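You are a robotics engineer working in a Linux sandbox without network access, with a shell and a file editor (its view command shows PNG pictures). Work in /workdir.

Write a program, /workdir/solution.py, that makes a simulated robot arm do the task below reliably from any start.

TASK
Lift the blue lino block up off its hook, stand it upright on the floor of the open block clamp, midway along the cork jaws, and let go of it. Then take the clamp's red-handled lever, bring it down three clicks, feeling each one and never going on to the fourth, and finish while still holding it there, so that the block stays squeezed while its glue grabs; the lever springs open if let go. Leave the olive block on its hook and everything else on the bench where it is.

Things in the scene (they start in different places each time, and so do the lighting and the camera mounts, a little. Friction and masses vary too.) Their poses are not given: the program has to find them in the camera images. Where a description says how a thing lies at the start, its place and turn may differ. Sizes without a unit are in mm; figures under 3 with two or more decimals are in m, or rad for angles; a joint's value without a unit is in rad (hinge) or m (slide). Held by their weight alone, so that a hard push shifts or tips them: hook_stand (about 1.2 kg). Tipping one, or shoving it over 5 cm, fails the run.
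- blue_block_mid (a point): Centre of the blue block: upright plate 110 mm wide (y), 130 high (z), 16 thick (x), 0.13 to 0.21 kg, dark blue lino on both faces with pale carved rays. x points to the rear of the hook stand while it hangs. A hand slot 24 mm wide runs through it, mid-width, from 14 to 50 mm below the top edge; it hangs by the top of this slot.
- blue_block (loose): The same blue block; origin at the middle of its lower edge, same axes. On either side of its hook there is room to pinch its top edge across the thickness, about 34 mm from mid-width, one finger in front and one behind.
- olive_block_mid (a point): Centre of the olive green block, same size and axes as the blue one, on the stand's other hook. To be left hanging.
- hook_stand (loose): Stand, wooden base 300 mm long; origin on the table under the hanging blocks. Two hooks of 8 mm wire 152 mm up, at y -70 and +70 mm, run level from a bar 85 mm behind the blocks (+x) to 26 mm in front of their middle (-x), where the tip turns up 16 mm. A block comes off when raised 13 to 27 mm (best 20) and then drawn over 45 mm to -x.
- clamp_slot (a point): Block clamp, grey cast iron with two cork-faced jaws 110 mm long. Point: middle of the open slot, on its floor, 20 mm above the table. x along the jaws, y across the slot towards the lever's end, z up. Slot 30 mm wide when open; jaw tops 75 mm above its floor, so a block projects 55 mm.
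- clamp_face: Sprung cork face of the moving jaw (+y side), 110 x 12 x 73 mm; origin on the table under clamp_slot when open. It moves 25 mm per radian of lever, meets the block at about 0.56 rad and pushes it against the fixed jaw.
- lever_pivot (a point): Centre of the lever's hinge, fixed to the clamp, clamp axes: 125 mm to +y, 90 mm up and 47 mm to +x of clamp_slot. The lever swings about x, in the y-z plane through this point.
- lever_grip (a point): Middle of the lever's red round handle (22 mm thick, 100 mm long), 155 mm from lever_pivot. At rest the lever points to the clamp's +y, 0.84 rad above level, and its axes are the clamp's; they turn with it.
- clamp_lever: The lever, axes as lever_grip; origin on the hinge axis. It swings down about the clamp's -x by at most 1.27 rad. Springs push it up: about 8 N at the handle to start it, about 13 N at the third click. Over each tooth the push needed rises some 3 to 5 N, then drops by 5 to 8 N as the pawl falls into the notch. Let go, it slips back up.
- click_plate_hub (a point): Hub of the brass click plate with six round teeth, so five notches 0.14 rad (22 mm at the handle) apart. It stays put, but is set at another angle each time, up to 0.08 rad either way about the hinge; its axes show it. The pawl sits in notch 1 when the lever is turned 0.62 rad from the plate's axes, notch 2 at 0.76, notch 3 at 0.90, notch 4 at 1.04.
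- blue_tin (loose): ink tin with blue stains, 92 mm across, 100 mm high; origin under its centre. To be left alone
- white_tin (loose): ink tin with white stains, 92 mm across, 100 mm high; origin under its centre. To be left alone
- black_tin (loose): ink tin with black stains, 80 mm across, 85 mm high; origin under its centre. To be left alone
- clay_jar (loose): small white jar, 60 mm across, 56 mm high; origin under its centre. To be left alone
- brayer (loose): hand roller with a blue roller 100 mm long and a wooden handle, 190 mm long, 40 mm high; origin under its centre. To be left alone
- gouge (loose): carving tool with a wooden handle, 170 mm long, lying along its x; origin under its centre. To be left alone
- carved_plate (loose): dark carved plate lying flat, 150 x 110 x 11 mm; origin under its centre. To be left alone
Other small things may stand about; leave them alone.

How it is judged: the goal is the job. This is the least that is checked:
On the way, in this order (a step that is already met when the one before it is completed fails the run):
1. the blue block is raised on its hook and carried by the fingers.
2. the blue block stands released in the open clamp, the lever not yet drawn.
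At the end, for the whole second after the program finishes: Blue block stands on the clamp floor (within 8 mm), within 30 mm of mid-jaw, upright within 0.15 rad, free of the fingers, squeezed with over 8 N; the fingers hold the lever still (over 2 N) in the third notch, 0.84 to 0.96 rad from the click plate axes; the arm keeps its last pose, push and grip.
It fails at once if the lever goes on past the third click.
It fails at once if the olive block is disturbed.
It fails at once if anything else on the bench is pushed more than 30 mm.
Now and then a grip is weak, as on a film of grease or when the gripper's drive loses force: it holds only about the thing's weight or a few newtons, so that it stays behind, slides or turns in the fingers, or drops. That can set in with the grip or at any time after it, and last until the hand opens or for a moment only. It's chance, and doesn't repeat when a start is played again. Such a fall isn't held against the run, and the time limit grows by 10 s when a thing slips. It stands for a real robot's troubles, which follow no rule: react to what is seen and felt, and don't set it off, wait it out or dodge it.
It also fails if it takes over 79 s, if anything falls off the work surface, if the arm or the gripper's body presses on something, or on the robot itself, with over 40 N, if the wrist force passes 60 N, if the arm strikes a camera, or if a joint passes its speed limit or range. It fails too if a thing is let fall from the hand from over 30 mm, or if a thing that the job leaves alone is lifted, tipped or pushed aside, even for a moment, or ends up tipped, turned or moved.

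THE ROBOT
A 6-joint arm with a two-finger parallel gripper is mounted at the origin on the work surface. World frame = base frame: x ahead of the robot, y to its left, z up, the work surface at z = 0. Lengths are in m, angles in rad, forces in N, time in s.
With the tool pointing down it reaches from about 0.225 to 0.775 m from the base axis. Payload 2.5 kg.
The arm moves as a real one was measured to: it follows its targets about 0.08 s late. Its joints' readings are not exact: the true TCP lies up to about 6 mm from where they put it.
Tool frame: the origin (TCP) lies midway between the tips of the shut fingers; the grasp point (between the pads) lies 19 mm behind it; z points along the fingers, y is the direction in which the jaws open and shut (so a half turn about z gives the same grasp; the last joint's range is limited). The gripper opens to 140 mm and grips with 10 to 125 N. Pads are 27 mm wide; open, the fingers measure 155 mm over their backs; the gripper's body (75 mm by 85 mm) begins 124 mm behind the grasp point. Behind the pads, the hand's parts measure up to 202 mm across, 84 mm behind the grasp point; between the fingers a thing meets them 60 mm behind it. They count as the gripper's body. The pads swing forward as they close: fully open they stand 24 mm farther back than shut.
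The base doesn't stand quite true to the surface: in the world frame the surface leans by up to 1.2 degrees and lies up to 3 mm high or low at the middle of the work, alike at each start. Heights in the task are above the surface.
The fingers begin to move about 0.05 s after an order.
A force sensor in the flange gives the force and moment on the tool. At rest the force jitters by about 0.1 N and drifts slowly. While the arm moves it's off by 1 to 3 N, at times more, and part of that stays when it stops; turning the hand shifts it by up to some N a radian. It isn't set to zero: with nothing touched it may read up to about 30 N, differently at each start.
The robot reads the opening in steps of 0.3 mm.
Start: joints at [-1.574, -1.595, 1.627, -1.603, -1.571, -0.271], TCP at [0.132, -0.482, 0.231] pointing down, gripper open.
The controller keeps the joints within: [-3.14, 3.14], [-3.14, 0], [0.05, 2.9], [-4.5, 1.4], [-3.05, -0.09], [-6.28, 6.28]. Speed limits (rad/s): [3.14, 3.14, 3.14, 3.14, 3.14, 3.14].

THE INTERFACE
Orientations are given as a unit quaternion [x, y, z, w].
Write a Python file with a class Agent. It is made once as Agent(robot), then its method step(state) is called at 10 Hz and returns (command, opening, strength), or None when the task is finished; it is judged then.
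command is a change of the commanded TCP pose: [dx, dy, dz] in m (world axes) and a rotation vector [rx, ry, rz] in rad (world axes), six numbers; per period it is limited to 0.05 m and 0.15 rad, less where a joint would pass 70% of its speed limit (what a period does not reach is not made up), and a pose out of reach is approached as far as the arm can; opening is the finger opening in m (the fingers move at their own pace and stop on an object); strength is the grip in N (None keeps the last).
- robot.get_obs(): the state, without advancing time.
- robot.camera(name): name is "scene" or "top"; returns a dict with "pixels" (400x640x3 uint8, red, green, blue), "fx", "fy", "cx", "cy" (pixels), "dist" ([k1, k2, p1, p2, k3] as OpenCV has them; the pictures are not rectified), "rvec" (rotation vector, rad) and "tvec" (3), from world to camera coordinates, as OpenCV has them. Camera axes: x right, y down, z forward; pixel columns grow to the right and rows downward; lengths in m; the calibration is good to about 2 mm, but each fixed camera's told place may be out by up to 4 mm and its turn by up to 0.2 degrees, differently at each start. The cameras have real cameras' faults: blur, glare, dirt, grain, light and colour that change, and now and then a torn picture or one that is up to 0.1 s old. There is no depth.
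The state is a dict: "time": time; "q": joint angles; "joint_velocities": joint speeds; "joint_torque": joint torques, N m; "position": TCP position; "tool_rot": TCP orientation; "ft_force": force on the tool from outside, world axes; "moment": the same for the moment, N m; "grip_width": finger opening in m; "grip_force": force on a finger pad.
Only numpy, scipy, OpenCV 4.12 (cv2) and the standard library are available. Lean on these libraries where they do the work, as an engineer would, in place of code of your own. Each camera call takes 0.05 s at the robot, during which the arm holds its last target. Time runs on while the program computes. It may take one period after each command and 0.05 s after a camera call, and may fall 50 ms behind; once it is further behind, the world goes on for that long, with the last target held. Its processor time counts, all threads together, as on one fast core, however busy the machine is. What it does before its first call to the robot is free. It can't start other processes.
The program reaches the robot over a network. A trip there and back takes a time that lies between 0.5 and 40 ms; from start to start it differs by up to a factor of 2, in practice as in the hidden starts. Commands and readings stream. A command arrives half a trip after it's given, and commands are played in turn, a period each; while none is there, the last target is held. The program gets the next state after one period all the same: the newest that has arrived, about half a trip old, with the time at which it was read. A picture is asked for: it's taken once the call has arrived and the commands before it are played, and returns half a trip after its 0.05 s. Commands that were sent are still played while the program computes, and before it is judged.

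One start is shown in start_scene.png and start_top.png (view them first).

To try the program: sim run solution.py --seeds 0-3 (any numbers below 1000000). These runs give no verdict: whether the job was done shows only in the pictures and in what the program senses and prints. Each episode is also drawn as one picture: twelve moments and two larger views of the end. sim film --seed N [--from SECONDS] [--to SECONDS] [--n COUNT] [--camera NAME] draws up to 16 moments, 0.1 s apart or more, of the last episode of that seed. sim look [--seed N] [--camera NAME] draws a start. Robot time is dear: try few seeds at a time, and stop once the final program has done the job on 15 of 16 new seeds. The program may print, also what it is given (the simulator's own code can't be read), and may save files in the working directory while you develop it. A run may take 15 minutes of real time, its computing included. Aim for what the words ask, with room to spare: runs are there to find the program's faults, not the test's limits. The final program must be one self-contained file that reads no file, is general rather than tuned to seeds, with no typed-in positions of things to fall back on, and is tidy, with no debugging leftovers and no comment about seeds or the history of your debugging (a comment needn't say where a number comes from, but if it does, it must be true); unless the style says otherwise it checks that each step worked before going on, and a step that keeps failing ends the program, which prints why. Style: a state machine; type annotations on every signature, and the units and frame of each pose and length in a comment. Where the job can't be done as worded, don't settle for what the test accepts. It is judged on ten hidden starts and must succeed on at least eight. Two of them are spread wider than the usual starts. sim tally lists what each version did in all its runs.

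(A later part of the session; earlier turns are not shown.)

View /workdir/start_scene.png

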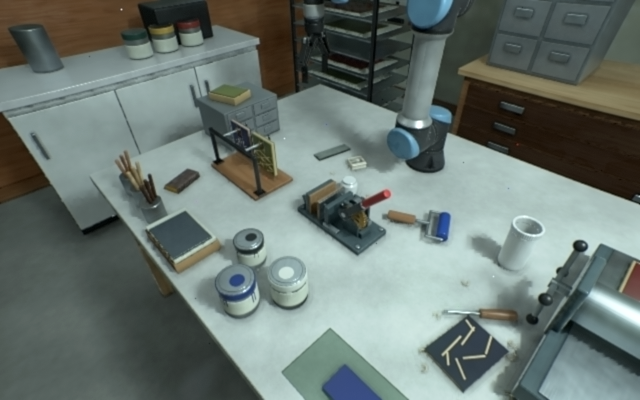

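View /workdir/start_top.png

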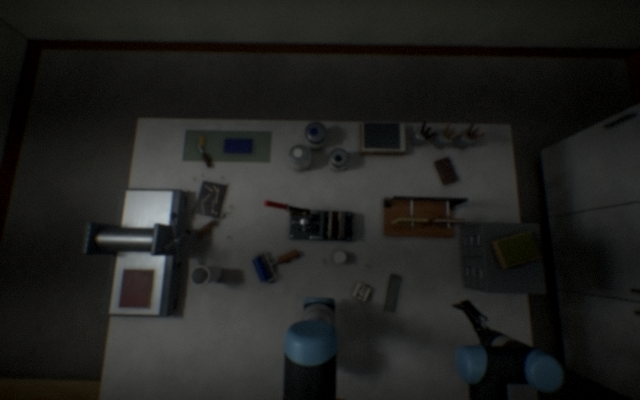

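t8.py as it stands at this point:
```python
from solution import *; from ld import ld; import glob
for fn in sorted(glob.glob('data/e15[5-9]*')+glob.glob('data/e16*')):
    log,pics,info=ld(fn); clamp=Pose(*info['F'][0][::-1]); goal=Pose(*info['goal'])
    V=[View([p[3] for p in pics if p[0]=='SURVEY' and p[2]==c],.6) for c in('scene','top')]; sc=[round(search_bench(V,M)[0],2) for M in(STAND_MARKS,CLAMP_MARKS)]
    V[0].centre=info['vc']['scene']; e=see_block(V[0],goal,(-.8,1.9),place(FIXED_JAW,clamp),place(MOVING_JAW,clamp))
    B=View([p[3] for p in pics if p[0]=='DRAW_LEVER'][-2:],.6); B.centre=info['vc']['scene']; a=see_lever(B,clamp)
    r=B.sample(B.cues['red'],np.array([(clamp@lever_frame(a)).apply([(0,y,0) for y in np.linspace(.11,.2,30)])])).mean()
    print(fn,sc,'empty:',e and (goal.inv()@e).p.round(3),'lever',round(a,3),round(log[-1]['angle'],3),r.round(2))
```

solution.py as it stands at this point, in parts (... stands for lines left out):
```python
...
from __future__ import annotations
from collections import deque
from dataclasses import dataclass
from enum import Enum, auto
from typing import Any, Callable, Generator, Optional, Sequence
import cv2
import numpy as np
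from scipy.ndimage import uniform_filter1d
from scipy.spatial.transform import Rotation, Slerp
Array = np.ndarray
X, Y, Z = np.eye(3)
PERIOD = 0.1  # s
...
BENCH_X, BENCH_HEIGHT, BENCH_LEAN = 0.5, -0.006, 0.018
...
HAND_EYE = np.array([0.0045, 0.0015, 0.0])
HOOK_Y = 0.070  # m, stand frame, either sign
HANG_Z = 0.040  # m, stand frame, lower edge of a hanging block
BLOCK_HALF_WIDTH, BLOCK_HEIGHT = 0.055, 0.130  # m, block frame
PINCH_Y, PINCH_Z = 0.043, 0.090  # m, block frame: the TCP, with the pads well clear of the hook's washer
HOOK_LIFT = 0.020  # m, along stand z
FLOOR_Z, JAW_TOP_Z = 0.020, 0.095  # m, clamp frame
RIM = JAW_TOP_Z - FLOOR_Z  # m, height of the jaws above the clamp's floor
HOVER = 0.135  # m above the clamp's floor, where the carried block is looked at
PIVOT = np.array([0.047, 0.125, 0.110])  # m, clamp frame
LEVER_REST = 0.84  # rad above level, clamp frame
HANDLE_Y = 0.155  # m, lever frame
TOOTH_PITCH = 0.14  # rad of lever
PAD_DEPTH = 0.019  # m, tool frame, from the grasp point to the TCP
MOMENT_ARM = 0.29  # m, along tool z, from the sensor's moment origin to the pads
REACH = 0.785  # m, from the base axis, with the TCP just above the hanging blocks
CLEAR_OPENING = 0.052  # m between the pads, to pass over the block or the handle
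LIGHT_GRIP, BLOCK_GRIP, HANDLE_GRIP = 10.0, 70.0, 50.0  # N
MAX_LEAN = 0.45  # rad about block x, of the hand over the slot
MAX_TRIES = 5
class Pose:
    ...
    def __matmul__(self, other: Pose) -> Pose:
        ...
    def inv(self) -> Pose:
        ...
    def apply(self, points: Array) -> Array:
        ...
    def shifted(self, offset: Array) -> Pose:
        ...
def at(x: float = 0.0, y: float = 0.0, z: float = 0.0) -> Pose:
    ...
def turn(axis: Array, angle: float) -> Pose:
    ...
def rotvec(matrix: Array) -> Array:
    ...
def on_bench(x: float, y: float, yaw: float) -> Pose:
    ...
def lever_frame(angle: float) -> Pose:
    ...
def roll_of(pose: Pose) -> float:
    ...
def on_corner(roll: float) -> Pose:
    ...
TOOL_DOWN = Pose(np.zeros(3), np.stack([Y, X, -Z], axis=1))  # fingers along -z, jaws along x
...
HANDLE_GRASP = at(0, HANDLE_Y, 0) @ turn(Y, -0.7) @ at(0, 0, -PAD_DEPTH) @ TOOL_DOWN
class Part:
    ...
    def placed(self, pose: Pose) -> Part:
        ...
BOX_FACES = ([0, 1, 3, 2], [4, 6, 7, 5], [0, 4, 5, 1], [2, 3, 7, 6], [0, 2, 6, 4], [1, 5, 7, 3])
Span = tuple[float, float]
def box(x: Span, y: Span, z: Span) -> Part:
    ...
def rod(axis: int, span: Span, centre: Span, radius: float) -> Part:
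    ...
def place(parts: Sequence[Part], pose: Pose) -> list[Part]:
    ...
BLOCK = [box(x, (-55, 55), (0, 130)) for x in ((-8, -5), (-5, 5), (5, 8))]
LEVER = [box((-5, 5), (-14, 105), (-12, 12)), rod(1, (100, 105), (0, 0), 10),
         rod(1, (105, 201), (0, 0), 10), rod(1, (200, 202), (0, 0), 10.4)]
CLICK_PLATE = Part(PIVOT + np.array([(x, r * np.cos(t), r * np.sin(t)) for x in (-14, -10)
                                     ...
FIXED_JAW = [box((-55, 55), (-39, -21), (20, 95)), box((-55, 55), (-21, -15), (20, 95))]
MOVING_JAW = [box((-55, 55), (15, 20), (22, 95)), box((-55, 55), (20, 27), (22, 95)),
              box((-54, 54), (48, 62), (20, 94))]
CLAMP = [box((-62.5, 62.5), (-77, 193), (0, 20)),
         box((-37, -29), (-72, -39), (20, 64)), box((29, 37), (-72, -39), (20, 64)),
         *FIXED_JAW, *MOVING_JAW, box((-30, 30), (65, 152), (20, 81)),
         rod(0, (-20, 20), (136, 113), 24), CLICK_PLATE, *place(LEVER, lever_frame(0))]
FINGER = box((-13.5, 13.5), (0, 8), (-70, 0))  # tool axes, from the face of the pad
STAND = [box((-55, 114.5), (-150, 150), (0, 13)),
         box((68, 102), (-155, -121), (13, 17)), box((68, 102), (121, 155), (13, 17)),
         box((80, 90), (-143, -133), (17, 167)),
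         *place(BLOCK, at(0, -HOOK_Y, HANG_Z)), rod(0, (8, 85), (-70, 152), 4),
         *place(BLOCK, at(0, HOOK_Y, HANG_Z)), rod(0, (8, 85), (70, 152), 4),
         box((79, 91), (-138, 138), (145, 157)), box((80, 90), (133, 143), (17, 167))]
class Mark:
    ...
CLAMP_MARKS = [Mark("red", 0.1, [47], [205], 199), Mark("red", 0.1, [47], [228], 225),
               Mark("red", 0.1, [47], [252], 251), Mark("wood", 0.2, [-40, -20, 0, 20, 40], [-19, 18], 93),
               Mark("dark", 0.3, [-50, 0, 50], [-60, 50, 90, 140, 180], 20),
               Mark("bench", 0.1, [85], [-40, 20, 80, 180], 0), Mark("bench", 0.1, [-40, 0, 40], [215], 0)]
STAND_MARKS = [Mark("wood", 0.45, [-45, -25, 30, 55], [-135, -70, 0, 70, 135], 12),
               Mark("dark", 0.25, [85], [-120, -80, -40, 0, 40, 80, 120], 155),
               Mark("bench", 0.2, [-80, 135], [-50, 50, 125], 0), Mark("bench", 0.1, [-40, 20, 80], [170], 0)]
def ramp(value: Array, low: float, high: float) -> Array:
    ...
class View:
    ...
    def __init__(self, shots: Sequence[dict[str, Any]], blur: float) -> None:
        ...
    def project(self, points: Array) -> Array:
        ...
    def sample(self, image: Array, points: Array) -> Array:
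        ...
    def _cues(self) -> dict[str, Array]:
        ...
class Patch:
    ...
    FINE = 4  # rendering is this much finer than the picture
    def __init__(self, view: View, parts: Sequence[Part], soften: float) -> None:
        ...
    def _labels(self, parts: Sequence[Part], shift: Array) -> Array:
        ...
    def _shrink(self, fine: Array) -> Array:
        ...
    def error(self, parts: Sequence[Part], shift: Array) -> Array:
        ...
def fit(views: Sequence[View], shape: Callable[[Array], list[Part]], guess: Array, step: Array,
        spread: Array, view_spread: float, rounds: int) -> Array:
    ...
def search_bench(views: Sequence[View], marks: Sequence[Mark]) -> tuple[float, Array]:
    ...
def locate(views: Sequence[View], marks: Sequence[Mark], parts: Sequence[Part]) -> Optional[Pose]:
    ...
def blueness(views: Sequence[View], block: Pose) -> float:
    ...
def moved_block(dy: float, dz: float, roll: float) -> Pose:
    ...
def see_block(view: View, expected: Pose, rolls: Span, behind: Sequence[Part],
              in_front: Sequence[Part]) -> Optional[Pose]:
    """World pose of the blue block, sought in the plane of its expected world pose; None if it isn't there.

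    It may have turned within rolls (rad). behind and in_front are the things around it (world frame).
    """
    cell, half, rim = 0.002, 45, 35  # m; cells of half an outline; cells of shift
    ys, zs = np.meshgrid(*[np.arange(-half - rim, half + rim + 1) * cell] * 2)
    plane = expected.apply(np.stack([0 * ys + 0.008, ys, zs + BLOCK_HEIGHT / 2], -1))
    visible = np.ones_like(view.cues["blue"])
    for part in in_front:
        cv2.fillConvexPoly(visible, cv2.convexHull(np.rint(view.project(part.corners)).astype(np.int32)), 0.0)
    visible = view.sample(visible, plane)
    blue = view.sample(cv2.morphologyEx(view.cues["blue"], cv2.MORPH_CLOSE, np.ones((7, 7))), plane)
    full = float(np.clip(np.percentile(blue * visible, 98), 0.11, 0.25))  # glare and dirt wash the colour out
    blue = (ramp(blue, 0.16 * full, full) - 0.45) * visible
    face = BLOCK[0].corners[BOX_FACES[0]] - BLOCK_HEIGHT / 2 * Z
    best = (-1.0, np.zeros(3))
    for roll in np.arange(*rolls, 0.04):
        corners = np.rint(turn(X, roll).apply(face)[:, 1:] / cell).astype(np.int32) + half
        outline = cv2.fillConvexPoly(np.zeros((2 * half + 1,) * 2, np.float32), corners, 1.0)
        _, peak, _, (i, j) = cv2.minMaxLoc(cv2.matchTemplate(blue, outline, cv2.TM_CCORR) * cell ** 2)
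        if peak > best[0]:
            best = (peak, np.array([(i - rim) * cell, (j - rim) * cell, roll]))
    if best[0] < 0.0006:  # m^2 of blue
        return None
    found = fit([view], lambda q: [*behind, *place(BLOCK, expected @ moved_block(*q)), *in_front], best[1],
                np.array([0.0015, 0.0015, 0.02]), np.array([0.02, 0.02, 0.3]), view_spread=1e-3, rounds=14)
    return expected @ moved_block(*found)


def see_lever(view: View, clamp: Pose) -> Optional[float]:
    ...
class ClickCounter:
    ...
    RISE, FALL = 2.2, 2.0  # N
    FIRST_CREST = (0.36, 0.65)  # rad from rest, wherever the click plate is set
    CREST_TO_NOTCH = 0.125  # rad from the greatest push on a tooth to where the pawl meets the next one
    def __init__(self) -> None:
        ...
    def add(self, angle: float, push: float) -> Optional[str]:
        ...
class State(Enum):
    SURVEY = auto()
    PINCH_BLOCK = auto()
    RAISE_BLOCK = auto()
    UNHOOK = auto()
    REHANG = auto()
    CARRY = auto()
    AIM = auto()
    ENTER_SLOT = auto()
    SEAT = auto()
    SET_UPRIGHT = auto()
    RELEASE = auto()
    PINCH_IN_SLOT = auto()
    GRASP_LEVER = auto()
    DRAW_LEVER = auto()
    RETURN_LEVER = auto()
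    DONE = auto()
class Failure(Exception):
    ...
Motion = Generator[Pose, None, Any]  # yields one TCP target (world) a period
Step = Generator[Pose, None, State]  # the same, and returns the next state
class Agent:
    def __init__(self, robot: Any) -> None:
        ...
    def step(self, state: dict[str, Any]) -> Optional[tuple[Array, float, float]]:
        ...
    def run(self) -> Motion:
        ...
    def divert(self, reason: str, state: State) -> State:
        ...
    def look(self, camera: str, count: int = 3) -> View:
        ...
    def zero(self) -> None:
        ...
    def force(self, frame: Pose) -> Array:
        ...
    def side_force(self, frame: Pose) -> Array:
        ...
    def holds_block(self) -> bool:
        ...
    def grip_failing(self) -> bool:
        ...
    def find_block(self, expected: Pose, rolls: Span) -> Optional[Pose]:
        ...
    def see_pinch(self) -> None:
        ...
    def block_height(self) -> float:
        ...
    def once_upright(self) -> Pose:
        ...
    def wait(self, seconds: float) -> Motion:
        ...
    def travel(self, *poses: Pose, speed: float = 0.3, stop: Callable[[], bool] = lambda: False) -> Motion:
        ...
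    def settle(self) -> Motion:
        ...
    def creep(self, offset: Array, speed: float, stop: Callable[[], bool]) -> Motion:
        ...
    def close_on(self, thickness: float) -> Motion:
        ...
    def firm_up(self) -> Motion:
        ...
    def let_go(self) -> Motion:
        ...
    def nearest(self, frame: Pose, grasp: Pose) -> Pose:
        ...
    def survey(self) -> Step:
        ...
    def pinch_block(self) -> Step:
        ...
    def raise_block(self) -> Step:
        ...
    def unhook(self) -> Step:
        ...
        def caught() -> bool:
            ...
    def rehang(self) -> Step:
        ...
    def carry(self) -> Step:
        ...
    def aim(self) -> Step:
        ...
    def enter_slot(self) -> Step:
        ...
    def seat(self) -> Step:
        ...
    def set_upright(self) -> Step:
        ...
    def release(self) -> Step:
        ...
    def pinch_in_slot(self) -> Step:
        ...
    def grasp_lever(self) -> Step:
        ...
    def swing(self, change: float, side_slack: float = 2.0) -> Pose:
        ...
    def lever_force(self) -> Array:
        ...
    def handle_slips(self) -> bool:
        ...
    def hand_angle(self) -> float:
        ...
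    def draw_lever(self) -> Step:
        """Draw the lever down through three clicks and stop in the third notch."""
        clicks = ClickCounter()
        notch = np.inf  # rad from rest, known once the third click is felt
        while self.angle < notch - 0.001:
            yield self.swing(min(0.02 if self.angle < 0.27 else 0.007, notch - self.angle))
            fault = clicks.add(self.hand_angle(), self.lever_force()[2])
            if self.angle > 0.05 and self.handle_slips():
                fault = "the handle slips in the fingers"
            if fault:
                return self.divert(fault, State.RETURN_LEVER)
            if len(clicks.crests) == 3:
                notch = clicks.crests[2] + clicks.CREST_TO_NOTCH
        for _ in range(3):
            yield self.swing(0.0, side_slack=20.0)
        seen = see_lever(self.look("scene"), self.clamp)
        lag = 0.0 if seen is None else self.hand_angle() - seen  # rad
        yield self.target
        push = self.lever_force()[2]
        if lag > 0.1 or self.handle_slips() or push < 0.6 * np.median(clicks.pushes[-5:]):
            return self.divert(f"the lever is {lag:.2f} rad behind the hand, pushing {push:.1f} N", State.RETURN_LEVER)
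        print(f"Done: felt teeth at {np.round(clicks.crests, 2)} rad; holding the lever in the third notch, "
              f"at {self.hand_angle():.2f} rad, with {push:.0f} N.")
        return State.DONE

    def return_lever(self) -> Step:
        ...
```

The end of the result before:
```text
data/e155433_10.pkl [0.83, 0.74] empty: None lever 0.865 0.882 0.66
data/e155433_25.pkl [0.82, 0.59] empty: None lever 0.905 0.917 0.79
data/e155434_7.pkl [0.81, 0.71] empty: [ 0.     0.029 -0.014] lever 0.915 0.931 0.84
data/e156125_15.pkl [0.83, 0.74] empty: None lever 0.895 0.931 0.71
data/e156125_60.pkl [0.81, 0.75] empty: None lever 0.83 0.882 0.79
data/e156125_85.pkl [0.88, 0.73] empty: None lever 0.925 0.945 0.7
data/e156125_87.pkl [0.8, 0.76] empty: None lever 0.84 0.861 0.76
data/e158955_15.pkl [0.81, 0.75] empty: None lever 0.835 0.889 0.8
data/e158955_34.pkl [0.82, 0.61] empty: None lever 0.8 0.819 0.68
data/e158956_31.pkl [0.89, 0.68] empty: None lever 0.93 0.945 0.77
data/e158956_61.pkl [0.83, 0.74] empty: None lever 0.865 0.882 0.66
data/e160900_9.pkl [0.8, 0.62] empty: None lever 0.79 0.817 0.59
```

```bash
cd /workdir; sed 's/^    if best\[0\] < 0.0006:/    print(round(best[0]*1e3,2),round(full,2),end=" ")\n&/' solution.py > soltmp.py; sed 's/from solution/from soltmp/' t8.py > t9.py; python3 t9.py | cut -c1-70
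```

```text
0.01 0.11 data/e155433_10.pkl [0.83, 0.74] empty: None lever 0.865 0.8
-0.05 0.25 data/e155433_25.pkl [0.82, 0.59] empty: None lever 0.905 0.
0.76 0.25 data/e155434_7.pkl [0.81, 0.71] empty: [ 0.     0.029 -0.014
-0.04 0.11 data/e156125_15.pkl [0.83, 0.74] empty: None lever 0.895 0.
-0.02 0.11 data/e156125_60.pkl [0.81, 0.75] empty: None lever 0.83 0.8
0.25 0.11 data/e156125_85.pkl [0.88, 0.73] empty: None lever 0.925 0.9
0.02 0.11 data/e156125_87.pkl [0.8, 0.76] empty: None lever 0.84 0.861
-0.02 0.11 data/e158955_15.pkl [0.81, 0.75] empty: None lever 0.835 0.
-0.03 0.11 data/e158955_34.pkl [0.82, 0.61] empty: None lever 0.8 0.81
-0.13 0.11 data/e158956_31.pkl [0.89, 0.68] empty: None lever 0.93 0.9
0.01 0.11 data/e158956_61.pkl [0.83, 0.74] empty: None lever 0.865 0.8
-0.01 0.11 data/e160900_9.pkl [0.8, 0.62] empty: None lever 0.79 0.817
```

```bash
cd /workdir; cat > e12.py <<'E'
exec(open('ed.py').read())
rep("if best[0] < 0.0006:","if best[0] < 0.001:")
between('        print(f"Done: felt',"        return State.DONE",'''        print(f"Done: block {self.left_at.p[1] * 1000:.0f} mm from mid-jaw; teeth felt at "
              f"{np.round(clicks.crests, 2)} rad; lever held at {self.hand_angle():.2f} rad with {push:.0f} N.")
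''')
open('solution.py','w').write(s)
E
python3 e12.py; md5sum solution.py; sed -n '1,/^class Agent/p' solution.py; sim run solution.py --seeds 2000-2007 | sed 's/peaks.*limit)://' | tee val2.txt
```

```text
c2845b16c2449802441a465ebf9d3ac5  solution.py
"""Move the blue lino block from its hook into the clamp and hold the lever in the third notch.

Units are m, rad, N and s unless a comment says mm. "World" is the robot's base frame.
Other frames, all with z up at rest:
  stand  origin on the bench under the hanging blocks, x towards the stand's rear
  clamp  origin on the bench under the slot, x along the jaws, y towards the lever's end
  block  origin at the middle of the lower edge, x across the thickness, y towards the pinched side
  lever  origin on the hinge, x along the hinge, y along the lever
"""
from __future__ import annotations

from collections import deque
from dataclasses import dataclass
from enum import Enum, auto
from typing import Any, Callable, Generator, Optional, Sequence

import cv2
import numpy as np
from scipy.ndimage import uniform_filter1d
from scipy.spatial.transform import Rotation, Slerp

Array = np.ndarray
X, Y, Z = np.eye(3)
PERIOD = 0.1  # s

# The bench top in the world frame: height at x = BENCH_X (m), and lean about world y (rad).
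BENCH_X, BENCH_HEIGHT, BENCH_LEAN = 0.5, -0.006, 0.018
# What the arm reads when it touches a point, less where the cameras put that point (m, world, on average).
HAND_EYE = np.array([0.0045, 0.0015, 0.0])

HOOK_Y = 0.070  # m, stand frame, either sign
HANG_Z = 0.040  # m, stand frame, lower edge of a hanging block
BLOCK_HALF_WIDTH, BLOCK_HEIGHT = 0.055, 0.130  # m, block frame
PINCH_Y, PINCH_Z = 0.043, 0.090  # m, block frame: the TCP, with the pads well clear of the hook's washer
HOOK_LIFT = 0.020  # m, along stand z
FLOOR_Z, JAW_TOP_Z = 0.020, 0.095  # m, clamp frame
RIM = JAW_TOP_Z - FLOOR_Z  # m, height of the jaws above the clamp's floor
HOVER = 0.135  # m above the clamp's floor, where the carried block is looked at
PIVOT = np.array([0.047, 0.125, 0.110])  # m, clamp frame
LEVER_REST = 0.84  # rad above level, clamp frame
HANDLE_Y = 0.155  # m, lever frame
TOOTH_PITCH = 0.14  # rad of lever

PAD_DEPTH = 0.019  # m, tool frame, from the grasp point to the TCP
MOMENT_ARM = 0.29  # m, along tool z, from the sensor's moment origin to the pads
REACH = 0.785  # m, from the base axis, with the TCP just above the hanging blocks
CLEAR_OPENING = 0.052  # m between the pads, to pass over the block or the handle
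LIGHT_GRIP, BLOCK_GRIP, HANDLE_GRIP = 10.0, 70.0, 50.0  # N
MAX_LEAN = 0.45  # rad about block x, of the hand over the slot
MAX_TRIES = 5


# ---------------------------------------------------------------- geometry

@dataclass(frozen=True)
class Pose:
    """A frame within its parent frame: origin p (m) and rotation matrix R."""
    p: Array
    R: Array

    def __matmul__(self, other: Pose) -> Pose:
        return Pose(self.p + self.R @ other.p, self.R @ other.R)

    def inv(self) -> Pose:
        return Pose(-self.R.T @ self.p, self.R.T)

    def apply(self, points: Array) -> Array:
        """Points (m) of this frame, in the parent frame."""
        return np.asarray(points) @ self.R.T + self.p

    def shifted(self, offset: Array) -> Pose:
        """Moved by offset (m, parent frame)."""
        return Pose(self.p + offset, self.R)


def at(x: float = 0.0, y: float = 0.0, z: float = 0.0) -> Pose:
    """A pure shift (m)."""
    return Pose(np.array([x, y, z], float), np.eye(3))


def turn(axis: Array, angle: float) -> Pose:
    """A pure turn (rad) about a unit axis."""
    return Pose(np.zeros(3), cv2.Rodrigues(axis * float(angle))[0])


def rotvec(matrix: Array) -> Array:
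    return Rotation.from_matrix(matrix).as_rotvec()


def on_bench(x: float, y: float, yaw: float) -> Pose:
    """World pose of a thing that stands on the bench at world x, y (m), turned by yaw (rad)."""
    return at(x, y, BENCH_HEIGHT - BENCH_LEAN * (x - BENCH_X)) @ turn(Y, BENCH_LEAN) @ turn(Z, yaw)


def lever_frame(angle: float) -> Pose:
    """The lever in the clamp frame, drawn down by angle (rad) from rest."""
    return at(*PIVOT) @ turn(X, LEVER_REST - angle)


def roll_of(pose: Pose) -> float:
    """The turn (rad) of a pose about its parent's x."""
    return float(np.arctan2(pose.R[2, 1], pose.R[1, 1]))


def on_corner(roll: float) -> Pose:
    """A block tipped by roll (rad) on to a lower corner, in the frame of the same block standing upright."""
    corner = -np.sign(roll) * BLOCK_HALF_WIDTH
    return at(0, corner, 0) @ turn(X, roll) @ at(0, -corner, 0)


TOOL_DOWN = Pose(np.zeros(3), np.stack([Y, X, -Z], axis=1))  # fingers along -z, jaws along x
# TCP in the lever frame. The hand is rolled about the handle, towards the robot, so that a handle that
# slips bears on a pad instead of springing up between the fingers and striking the gripper's body.
HANDLE_GRASP = at(0, HANDLE_Y, 0) @ turn(Y, -0.7) @ at(0, 0, -PAD_DEPTH) @ TOOL_DOWN


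# ---------------------------------------------------------------- shapes

@dataclass(frozen=True)
class Part:
    """A convex solid given by its corners (m). A box is painted face by face, the rest in one colour."""
    corners: Array
    is_box: bool = False

    def placed(self, pose: Pose) -> Part:
        return Part(pose.apply(self.corners), self.is_box)


BOX_FACES = ([0, 1, 3, 2], [4, 6, 7, 5], [0, 4, 5, 1], [2, 3, 7, 6], [0, 2, 6, 4], [1, 5, 7, 3])
Span = tuple[float, float]


def box(x: Span, y: Span, z: Span) -> Part:
    """A box from its extents (mm)."""
    return Part(np.array([(a, b, c) for a in x for b in y for c in z]) / 1000, True)


def rod(axis: int, span: Span, centre: Span, radius: float) -> Part:
    """A round bar along one axis, with its centre on the other two (mm)."""
    t = np.arange(8) * np.pi / 4
    ring = centre + radius * np.c_[np.cos(t), np.sin(t)]
    return Part(np.vstack([np.insert(ring, axis, end, axis=1) for end in span]) / 1000)


def place(parts: Sequence[Part], pose: Pose) -> list[Part]:
    return [part.placed(pose) for part in parts]


# Each shape is listed from back to front as the cameras see it; sizes in mm, in the thing's own frame.
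BLOCK = [box(x, (-55, 55), (0, 130)) for x in ((-8, -5), (-5, 5), (5, 8))]
LEVER = [box((-5, 5), (-14, 105), (-12, 12)), rod(1, (100, 105), (0, 0), 10),
         rod(1, (105, 201), (0, 0), 10), rod(1, (200, 202), (0, 0), 10.4)]
CLICK_PLATE = Part(PIVOT + np.array([(x, r * np.cos(t), r * np.sin(t)) for x in (-14, -10)
                                     for r in (0, 68) for t in np.linspace(-0.55, 0.45, 5)]) / 1000)
FIXED_JAW = [box((-55, 55), (-39, -21), (20, 95)), box((-55, 55), (-21, -15), (20, 95))]
MOVING_JAW = [box((-55, 55), (15, 20), (22, 95)), box((-55, 55), (20, 27), (22, 95)),
              box((-54, 54), (48, 62), (20, 94))]
CLAMP = [box((-62.5, 62.5), (-77, 193), (0, 20)),
         box((-37, -29), (-72, -39), (20, 64)), box((29, 37), (-72, -39), (20, 64)),
         *FIXED_JAW, *MOVING_JAW, box((-30, 30), (65, 152), (20, 81)),
         rod(0, (-20, 20), (136, 113), 24), CLICK_PLATE, *place(LEVER, lever_frame(0))]
FINGER = box((-13.5, 13.5), (0, 8), (-70, 0))  # tool axes, from the face of the pad
STAND = [box((-55, 114.5), (-150, 150), (0, 13)),
         box((68, 102), (-155, -121), (13, 17)), box((68, 102), (121, 155), (13, 17)),
         box((80, 90), (-143, -133), (17, 167)),
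         *place(BLOCK, at(0, -HOOK_Y, HANG_Z)), rod(0, (8, 85), (-70, 152), 4),
         *place(BLOCK, at(0, HOOK_Y, HANG_Z)), rod(0, (8, 85), (70, 152), 4),
         box((79, 91), (-138, 138), (145, 157)), box((80, 90), (133, 143), (17, 167))]


@dataclass(frozen=True)
class Mark:
    """Points of a thing that show one colour cue: every x with every y at height z (mm, its own frame)."""
    cue: str
    weight: float
    xs: Sequence[float]
    ys: Sequence[float]
    z: float


CLAMP_MARKS = [Mark("red", 0.1, [47], [205], 199), Mark("red", 0.1, [47], [228], 225),
               Mark("red", 0.1, [47], [252], 251), Mark("wood", 0.2, [-40, -20, 0, 20, 40], [-19, 18], 93),
               Mark("dark", 0.3, [-50, 0, 50], [-60, 50, 90, 140, 180], 20),
               Mark("bench", 0.1, [85], [-40, 20, 80, 180], 0), Mark("bench", 0.1, [-40, 0, 40], [215], 0)]
STAND_MARKS = [Mark("wood", 0.45, [-45, -25, 30, 55], [-135, -70, 0, 70, 135], 12),
               Mark("dark", 0.25, [85], [-120, -80, -40, 0, 40, 80, 120], 155),
               Mark("bench", 0.2, [-80, 135], [-50, 50, 125], 0), Mark("bench", 0.1, [-40, 20, 80], [170], 0)]


# ---------------------------------------------------------------- vision

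def ramp(value: Array, low: float, high: float) -> Array:
    return np.clip((value - low) / (high - low), 0, 1).astype(np.float32)


class View:
    """The median of a few pictures from one camera, its calibration, and maps of colour cues."""

    def __init__(self, shots: Sequence[dict[str, Any]], blur: float) -> None:
        shot = shots[0]
        self.image = np.median([s["pixels"] for s in shots], axis=0).astype(np.float32)
        self.blur = blur  # pixels
        self.focal = np.array([shot["fx"], shot["fy"]])  # pixels
        self.centre = np.array([shot["cx"], shot["cy"]])  # pixels
        self.radial = np.asarray(shot["dist"])[[0, 1, 4]]
        told = Pose(np.asarray(shot["tvec"], float), Rotation.from_rotvec(shot["rvec"]).as_matrix())
        self.world = told @ at(*-HAND_EYE)  # the world in the camera's frame
        self.eye = self.world.inv().p  # m, world
        self.cues = self._cues()

    def project(self, points: Array) -> Array:
        """Pixels of world points (m)."""
        seen = self.world.apply(points)
        flat = seen[..., :2] / seen[..., 2:]
        r2 = (flat * flat).sum(-1, keepdims=True)
        k1, k2, k3 = self.radial
        return flat * (1 + r2 * (k1 + r2 * (k2 + r2 * k3))) * self.focal + self.centre

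    def sample(self, image: Array, points: Array) -> Array:
        """The values of an image at a 2-D array of world points (m)."""
        return cv2.remap(image, self.project(points).astype(np.float32), None, cv2.INTER_LINEAR)

    def _cues(self) -> dict[str, Array]:
        image = cv2.GaussianBlur(self.image, (0, 0), 0.7)
        work_area = np.stack(np.meshgrid(np.linspace(0.2, 0.7, 25), np.linspace(-0.4, 0.4, 40), [0.0]), -1)
        bench = self.sample(image, work_area[:, :, 0]).reshape(-1, 3)
        image /= np.median(bench[bench.sum(1) >= np.median(bench.sum(1))], axis=0)
        grey = image.mean(2)
        light = grey / cv2.blur(cv2.morphologyEx(grey, cv2.MORPH_CLOSE, np.ones((45, 45))) + 1e-3, (21, 21))
        r, g, b = np.moveaxis(image / (grey[..., None] + 0.05), 2, 0)
        red = ramp(r - 2 * g + b, 0.15, 0.5) * ramp(r - b, 0.1, 0.4)
        warm = ramp(r - b, 0.1, 0.35) * ramp(r - g, 0.03, 0.15)
        return {"red": red, "wood": warm * (1 - red), "blue": b - g,
                "dark": ramp(light, 0.7, 0.45) * (1 - warm), "bench": ramp(light, 0.5, 0.8) * (1 - warm)}


class Patch:
    """The piece of a view around a shape, against which renderings of the shape are compared."""
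    FINE = 4  # rendering is this much finer than the picture

    def __init__(self, view: View, parts: Sequence[Part], soften: float) -> None:
        """Cut the patch, blur it by soften (pixels), and take the shape's colours from it."""
        self.view = view
        pixels = view.project(np.vstack([part.corners for part in parts]))
        limit = np.array(view.image.shape[1::-1])
        self.origin = np.clip(pixels.min(0) - 10, 0, limit - 10).astype(int)
        end = np.clip(pixels.max(0) + 10, self.origin + 8, limit).astype(int)
        self.size = tuple((end - self.origin).tolist())
        image = view.image[self.origin[1]:end[1], self.origin[0]:end[0]]
        image = image / np.float32(np.percentile(image, 90) + 1)
        self.image = cv2.GaussianBlur(image, (0, 0), soften) if soften else image
        self.blur = float(np.hypot(view.blur, soften))

        labels = self._labels(parts, np.zeros(2))
        cover = self._shrink(cv2.compare(labels, 0, cv2.CMP_GT))
        self.used = cover > 0.01
        outside = (cover < 0.04).astype(np.float32)[..., None]
        self.background = ((cv2.GaussianBlur(self.image * outside, (0, 0), 2) + 1e-3 * self.image.mean((0, 1)))
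                           / (cv2.GaussianBlur(outside, (0, 0), 2)[..., None] + 1e-3))
        faces = np.flatnonzero(np.bincount(labels.ravel())[1:]) + 1
        share = np.stack([self._shrink(cv2.compare(labels, int(f), cv2.CMP_EQ))[self.used] for f in faces], 1)
        own = (self.image - (1 - cover[..., None]) * self.background)[self.used]
        mean = share.T @ self.image[self.used] / (share.sum(0)[:, None] + 1e-6)
        colours = np.linalg.solve(share.T @ share + 0.3 * np.eye(len(faces)), share.T @ own + 0.3 * mean)
        self.palette = np.zeros((256, 1, 4), np.uint8)
        self.palette[1:] = (50, 50, 50, 255)
        self.palette[faces, 0, :3] = np.clip(colours * 200, 0, 255)

    def _labels(self, parts: Sequence[Part], shift: Array) -> Array:
        labels = np.zeros((self.size[1] * self.FINE, self.size[0] * self.FINE), np.uint8)
        pixels = self.view.project(np.vstack([part.corners for part in parts])) + shift - self.origin
        fixed = np.rint(((pixels + 0.5) * self.FINE - 0.5) * 16).astype(np.int32)
        for i, part in enumerate(parts):
            corners, fixed = fixed[:len(part.corners)], fixed[len(part.corners):]
            if not part.is_box:
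                cv2.fillConvexPoly(labels, cv2.convexHull(corners), 6 * i + 1, shift=4)
                continue
            for j, face in enumerate(BOX_FACES):
                if cv2.contourArea(corners[face], oriented=True) < 0:
                    cv2.fillConvexPoly(labels, corners[face], 6 * i + j + 1, shift=4)
        return labels

    def _shrink(self, fine: Array) -> Array:
        coarse = cv2.resize(fine, self.size, interpolation=cv2.INTER_AREA).astype(np.float32)
        return cv2.GaussianBlur(coarse, (0, 0), self.blur) / 255

    def error(self, parts: Sequence[Part], shift: Array) -> Array:
        """Rendered less seen colour, with the rendering moved by shift (pixels)."""
        drawn = self._shrink(cv2.LUT(cv2.merge([self._labels(parts, shift)] * 4), self.palette))
        return (drawn[..., :3] * (255 / 200) + (1 - drawn[..., 3:]) * self.background - self.image)[self.used]


def fit(views: Sequence[View], shape: Callable[[Array], list[Part]], guess: Array, step: Array,
        spread: Array, view_spread: float, rounds: int) -> Array:
    """Refine the parameters of a shape until its rendering matches the views (robust Gauss-Newton).

    step holds the parameters' finite differences and spread their prior deviations. Each view's
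    centre is moved too, with a prior deviation of view_spread (pixels), for the error of its told pose.
    """
    count = len(guess)
    prior = np.r_[spread, np.full(2 * len(views), view_spread)] ** -2.0
    change = np.zeros(len(prior))
    for soften in np.maximum(0.0, np.linspace(1.5, -0.7, rounds)).tolist():
        now = guess + change[:count]
        parts = shape(now)
        nudged = [(shape(now + d), shape(now - d)) for d in np.diag(step)]
        hessian, gradient = np.diag(prior), prior * change
        for k, view in enumerate(views):
            patch, still = Patch(view, parts, soften), np.zeros(2)
            error = patch.error(parts, still)
            slopes = [(patch.error(a, still) - patch.error(b, still)) / (2 * h) for (a, b), h in zip(nudged, step)]
            slopes += [(patch.error(parts, d) - patch.error(parts, -d)) / 0.8 for d in 0.4 * np.eye(2)]
            jacobian = np.reshape(slopes, (count + 2, -1))
            weighted = jacobian * np.repeat(25 / (1 + (error ** 2).mean(1) / 0.08 ** 2), 3)
            index = [*range(count), count + 2 * k, count + 2 * k + 1]
            hessian[np.ix_(index, index)] += weighted @ jacobian.T
            gradient[index] += weighted @ error.ravel()
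        update = -1.3 * np.linalg.solve(hessian, gradient)
        change += update
        for view, shift in zip(views, update[count:].reshape(-1, 2)):
            view.centre = view.centre + shift
    return guess + change[:count]


def search_bench(views: Sequence[View], marks: Sequence[Mark]) -> tuple[float, Array]:
    """The best match of the marks anywhere in reach: its score (0 to 1) and world x, y (m), yaw (rad)."""
    cell, rim = 0.005, 60  # m, cells
    xs, ys = np.arange(0.1, 0.9, cell), np.arange(-0.8, 0.8, cell)
    layers = []
    for mark in marks:
        plane = np.stack(np.meshgrid(xs, ys, [BENCH_HEIGHT + mark.z / 1000], indexing="ij"), -1)[:, :, 0]
        cue = cv2.GaussianBlur(np.mean([v.sample(v.cues[mark.cue], plane) for v in views], 0), (0, 0), 0.8)
        points = np.array([(x, y, 0) for x in mark.xs for y in mark.ys]) / 1000
        layers.append((np.pad(cue * mark.weight / len(points), rim), points))
    best = (-1.0, np.zeros(3))
    for yaw in np.radians(np.arange(-90, 90, 3)):
        score = np.zeros((len(xs), len(ys)), np.float32)
        for layer, points in layers:
            for i, j, _ in np.rint(turn(Z, yaw).apply(points) / cell).astype(int) + rim:
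                score += layer[i:i + len(xs), j:j + len(ys)]
        i, j = np.unravel_index(score.argmax(), score.shape)
        if score[i, j] > best[0]:
            best = (float(score[i, j]), np.array([xs[i], ys[j], yaw]))
    return best


def locate(views: Sequence[View], marks: Sequence[Mark], parts: Sequence[Part]) -> Optional[Pose]:
    """World pose of a thing that stands on the bench, or None if it isn't seen."""
    score, guess = search_bench(views, marks)
    if score < 0.38:
        return None
    return on_bench(*fit(views, lambda q: place(parts, on_bench(*q)), guess, np.array([0.0015, 0.0015, 0.012]),
                         np.array([0.05, 0.05, 0.5]), view_spread=0.25, rounds=24))


def blueness(views: Sequence[View], block: Pose) -> float:
    """How blue, rather than olive, the upper part of a block at a world pose looks."""
    upper = np.array([[(0, y, z) for y in np.linspace(-0.045, 0.045, 13)] for z in (0.129, 0.124, 0.118)])
    return float(np.mean([v.sample(v.cues["blue"], block.apply(upper)) for v in views]))


def moved_block(dy: float, dz: float, roll: float) -> Pose:
    """A block moved in its own plane: turned by roll (rad) about its centre, shifted by dy, dz (m)."""
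    return at(0, dy, BLOCK_HEIGHT / 2 + dz) @ turn(X, roll) @ at(0, 0, -BLOCK_HEIGHT / 2)


def see_block(view: View, expected: Pose, rolls: Span, behind: Sequence[Part],
              in_front: Sequence[Part]) -> Optional[Pose]:
    """World pose of the blue block, sought in the plane of its expected world pose; None if it isn't there.

    It may have turned within rolls (rad). behind and in_front are the things around it (world frame).
    """
    cell, half, rim = 0.002, 45, 35  # m; cells of half an outline; cells of shift
    ys, zs = np.meshgrid(*[np.arange(-half - rim, half + rim + 1) * cell] * 2)
    plane = expected.apply(np.stack([0 * ys + 0.008, ys, zs + BLOCK_HEIGHT / 2], -1))
    visible = np.ones_like(view.cues["blue"])
    for part in in_front:
        cv2.fillConvexPoly(visible, cv2.convexHull(np.rint(view.project(part.corners)).astype(np.int32)), 0.0)
    visible = view.sample(visible, plane)
    blue = view.sample(cv2.morphologyEx(view.cues["blue"], cv2.MORPH_CLOSE, np.ones((7, 7))), plane)
    full = float(np.clip(np.percentile(blue * visible, 98), 0.11, 0.25))  # glare and dirt wash the colour out
    blue = (ramp(blue, 0.16 * full, full) - 0.45) * visible
    face = BLOCK[0].corners[BOX_FACES[0]] - BLOCK_HEIGHT / 2 * Z
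    best = (-1.0, np.zeros(3))
    for roll in np.arange(*rolls, 0.04):
        corners = np.rint(turn(X, roll).apply(face)[:, 1:] / cell).astype(np.int32) + half
        outline = cv2.fillConvexPoly(np.zeros((2 * half + 1,) * 2, np.float32), corners, 1.0)
        _, peak, _, (i, j) = cv2.minMaxLoc(cv2.matchTemplate(blue, outline, cv2.TM_CCORR) * cell ** 2)
        if peak > best[0]:
            best = (peak, np.array([(i - rim) * cell, (j - rim) * cell, roll]))
    if best[0] < 0.001:  # m^2 of blue
        return None
    found = fit([view], lambda q: [*behind, *place(BLOCK, expected @ moved_block(*q)), *in_front], best[1],
                np.array([0.0015, 0.0015, 0.02]), np.array([0.02, 0.02, 0.3]), view_spread=1e-3, rounds=14)
    return expected @ moved_block(*found)


def see_lever(view: View, clamp: Pose) -> Optional[float]:
    """How far (rad) the lever is seen to be drawn down from rest; None if its handle isn't seen."""
    angles = np.arange(-0.15, 1.3, 0.005)
    handle = np.array([(0, y, 0) for y in np.linspace(0.11, 0.2, 30)])
    red = view.sample(view.cues["red"], np.array([(clamp @ lever_frame(a)).apply(handle) for a in angles]))
    red = uniform_filter1d(red.mean(1), 25)
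    return float(angles[red.argmax()]) if red.max() > 0.2 else None


# ---------------------------------------------------------------- clicks

class ClickCounter:
    """Finds the teeth in the push on the lever: a steep rise on to each, then a slow fall into its notch."""
    RISE, FALL = 2.2, 2.0  # N
    FIRST_CREST = (0.36, 0.65)  # rad from rest, wherever the click plate is set
    CREST_TO_NOTCH = 0.125  # rad from the greatest push on a tooth to where the pawl meets the next one

    def __init__(self) -> None:
        self.angles: list[float] = []  # rad from rest
        self.pushes: list[float] = []  # N
        self.crests: list[float] = []  # rad from rest, one for each click felt
        self.climb: Optional[tuple[float, float]] = None  # greatest push (N) on this tooth, and its angle (rad)
        self.onset = 0.0  # rad from rest, where this tooth was first felt

    def add(self, angle: float, push: float) -> Optional[str]:
        """Take a reading; returns what is wrong if it doesn't fit a well held lever."""
        self.angles.append(angle)
        self.pushes.append(push)
        if angle < 0.08:
            return None
        if push < 2.5 or push < min(self.pushes[-4:-1]) - 4.0:
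            return f"the push fell to {push:.1f} N"
        if push > 42.0:
            return f"the push rose to {push:.1f} N"
        first, last = self.crests[-1] + TOOTH_PITCH + np.array([-0.05, 0.04]) if self.crests else self.FIRST_CREST
        if self.climb is None:
            age = angle - np.array(self.angles)
            before = np.array(self.pushes)[(age > 0.025) & (age < 0.06)]
            if angle > first and len(before) and np.mean(self.pushes[-2:]) - before.mean() > self.RISE:
                self.climb = max(zip(self.pushes[-2:], self.angles[-2:]))
                self.onset = angle
            elif angle > last:
                return f"tooth {len(self.crests) + 1} was not felt"
            return None
        self.climb = max(self.climb, (push, angle))
        peak, crest = self.climb
        if angle > crest + 0.03 and np.mean(self.pushes[-3:]) < peak - self.FALL:
            self.crests.append(crest)
            self.climb = None
        elif angle > self.onset + 0.11:
            return f"the pawl was not felt to fall into notch {len(self.crests) + 1}"
        return None


# ---------------------------------------------------------------- the state machine

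class State(Enum):
    SURVEY = auto()
    PINCH_BLOCK = auto()
    RAISE_BLOCK = auto()
    UNHOOK = auto()
    REHANG = auto()
    CARRY = auto()
    AIM = auto()
    ENTER_SLOT = auto()
    SEAT = auto()
    SET_UPRIGHT = auto()
    RELEASE = auto()
    PINCH_IN_SLOT = auto()
    GRASP_LEVER = auto()
    DRAW_LEVER = auto()
    RETURN_LEVER = auto()
    DONE = auto()


class Failure(Exception):
    """A step that cannot be done."""


Motion = Generator[Pose, None, Any]  # yields one TCP target (world) a period
Step = Generator[Pose, None, State]  # the same, and returns the next state


class Agent:
seed 2000: ran (38.13 s, 3.52 s of it while the program computed)
   {'wrist_N': 17.72, 'joint_speed': 0.43}
  printed:
    Done: block -2 mm from mid-jaw; teeth felt at [0.48 0.62 0.76] rad; lever held at 0.88 rad with 9 N.
seed 2001: ran (38.13 s, 3.53 s of it while the program computed)
   {'wrist_N': 21.16, 'joint_speed': 0.38}
  printed:
    Done: block 0 mm from mid-jaw; teeth felt at [0.46 0.59 0.73] rad; lever held at 0.86 rad with 12 N.
seed 2002: ran (38.19 s, 3.34 s of it while the program computed)
   {'wrist_N': 23.84, 'joint_speed': 0.42}
  printed:
    Done: block -0 mm from mid-jaw; teeth felt at [0.42 0.55 0.69] rad; lever held at 0.82 rad with 19 N.
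seed 2003: ran (44.03 s, 3.42 s of it while the program computed)
   {'wrist_N': 24.41, 'joint_speed': 0.45}
  printed:
    RAISE_BLOCK: the block stayed behind (2.5 N, 0.021 N m); going to REHANG.
    Done: block -1 mm from mid-jaw; teeth felt at [0.47 0.61 0.75] rad; lever held at 0.87 rad with 19 N.
seed 2004: ran (44.73 s, 3.79 s of it while the program computed)
   {'wrist_N': 23.57, 'joint_speed': 0.47}
  printed:
    RAISE_BLOCK: the block stayed behind (2.9 N, 0.018 N m); going to REHANG.
    Done: block -1 mm from mid-jaw; teeth felt at [0.54 0.68 0.82] rad; lever held at 0.94 rad with 18 N.
seed 2005: ran (40.18 s, 3.98 s of it while the program computed)
   {'wrist_N': 21.12, 'joint_speed': 0.35}
  printed:
    Done: block -0 mm from mid-jaw; teeth felt at [0.53 0.67 0.8 ] rad; lever held at 0.93 rad with 15 N.
seed 2006: ran (36.99 s, 3.56 s of it while the program computed)
   {'wrist_N': 22.61, 'joint_speed': 0.44}
  printed:
    Done: block -1 mm from mid-jaw; teeth felt at [0.41 0.55 0.69] rad; lever held at 0.81 rad with 17 N.
seed 2007: ran (37.79 s, 3.56 s of it while the program computed)
   {'wrist_N': 22.79, 'joint_speed': 0.37}
  printed:
    Done: block -4 mm from mid-jaw; teeth felt at [0.46 0.59 0.73] rad; lever held at 0.85 rad with 18 N.
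seed 2000 drawn, picture: /workdir/pics/film_63_2000.png
seed 2001 drawn, picture: /workdir/pics/film_63_2001.png
seed 2002 drawn, picture: /workdir/pics/film_63_2002.png
seed 2003 drawn, picture: /workdir/pics/film_63_2003.png
seed 2004 drawn, picture: /workdir/pics/film_63_2004.png
seed 2005 drawn, picture: /workdir/pics/film_63_2005.png
seed 2006 drawn, picture: /workdir/pics/film_63_2006.png
seed 2007 drawn, picture: /workdir/pics/film_63_2007.png
8 run
```

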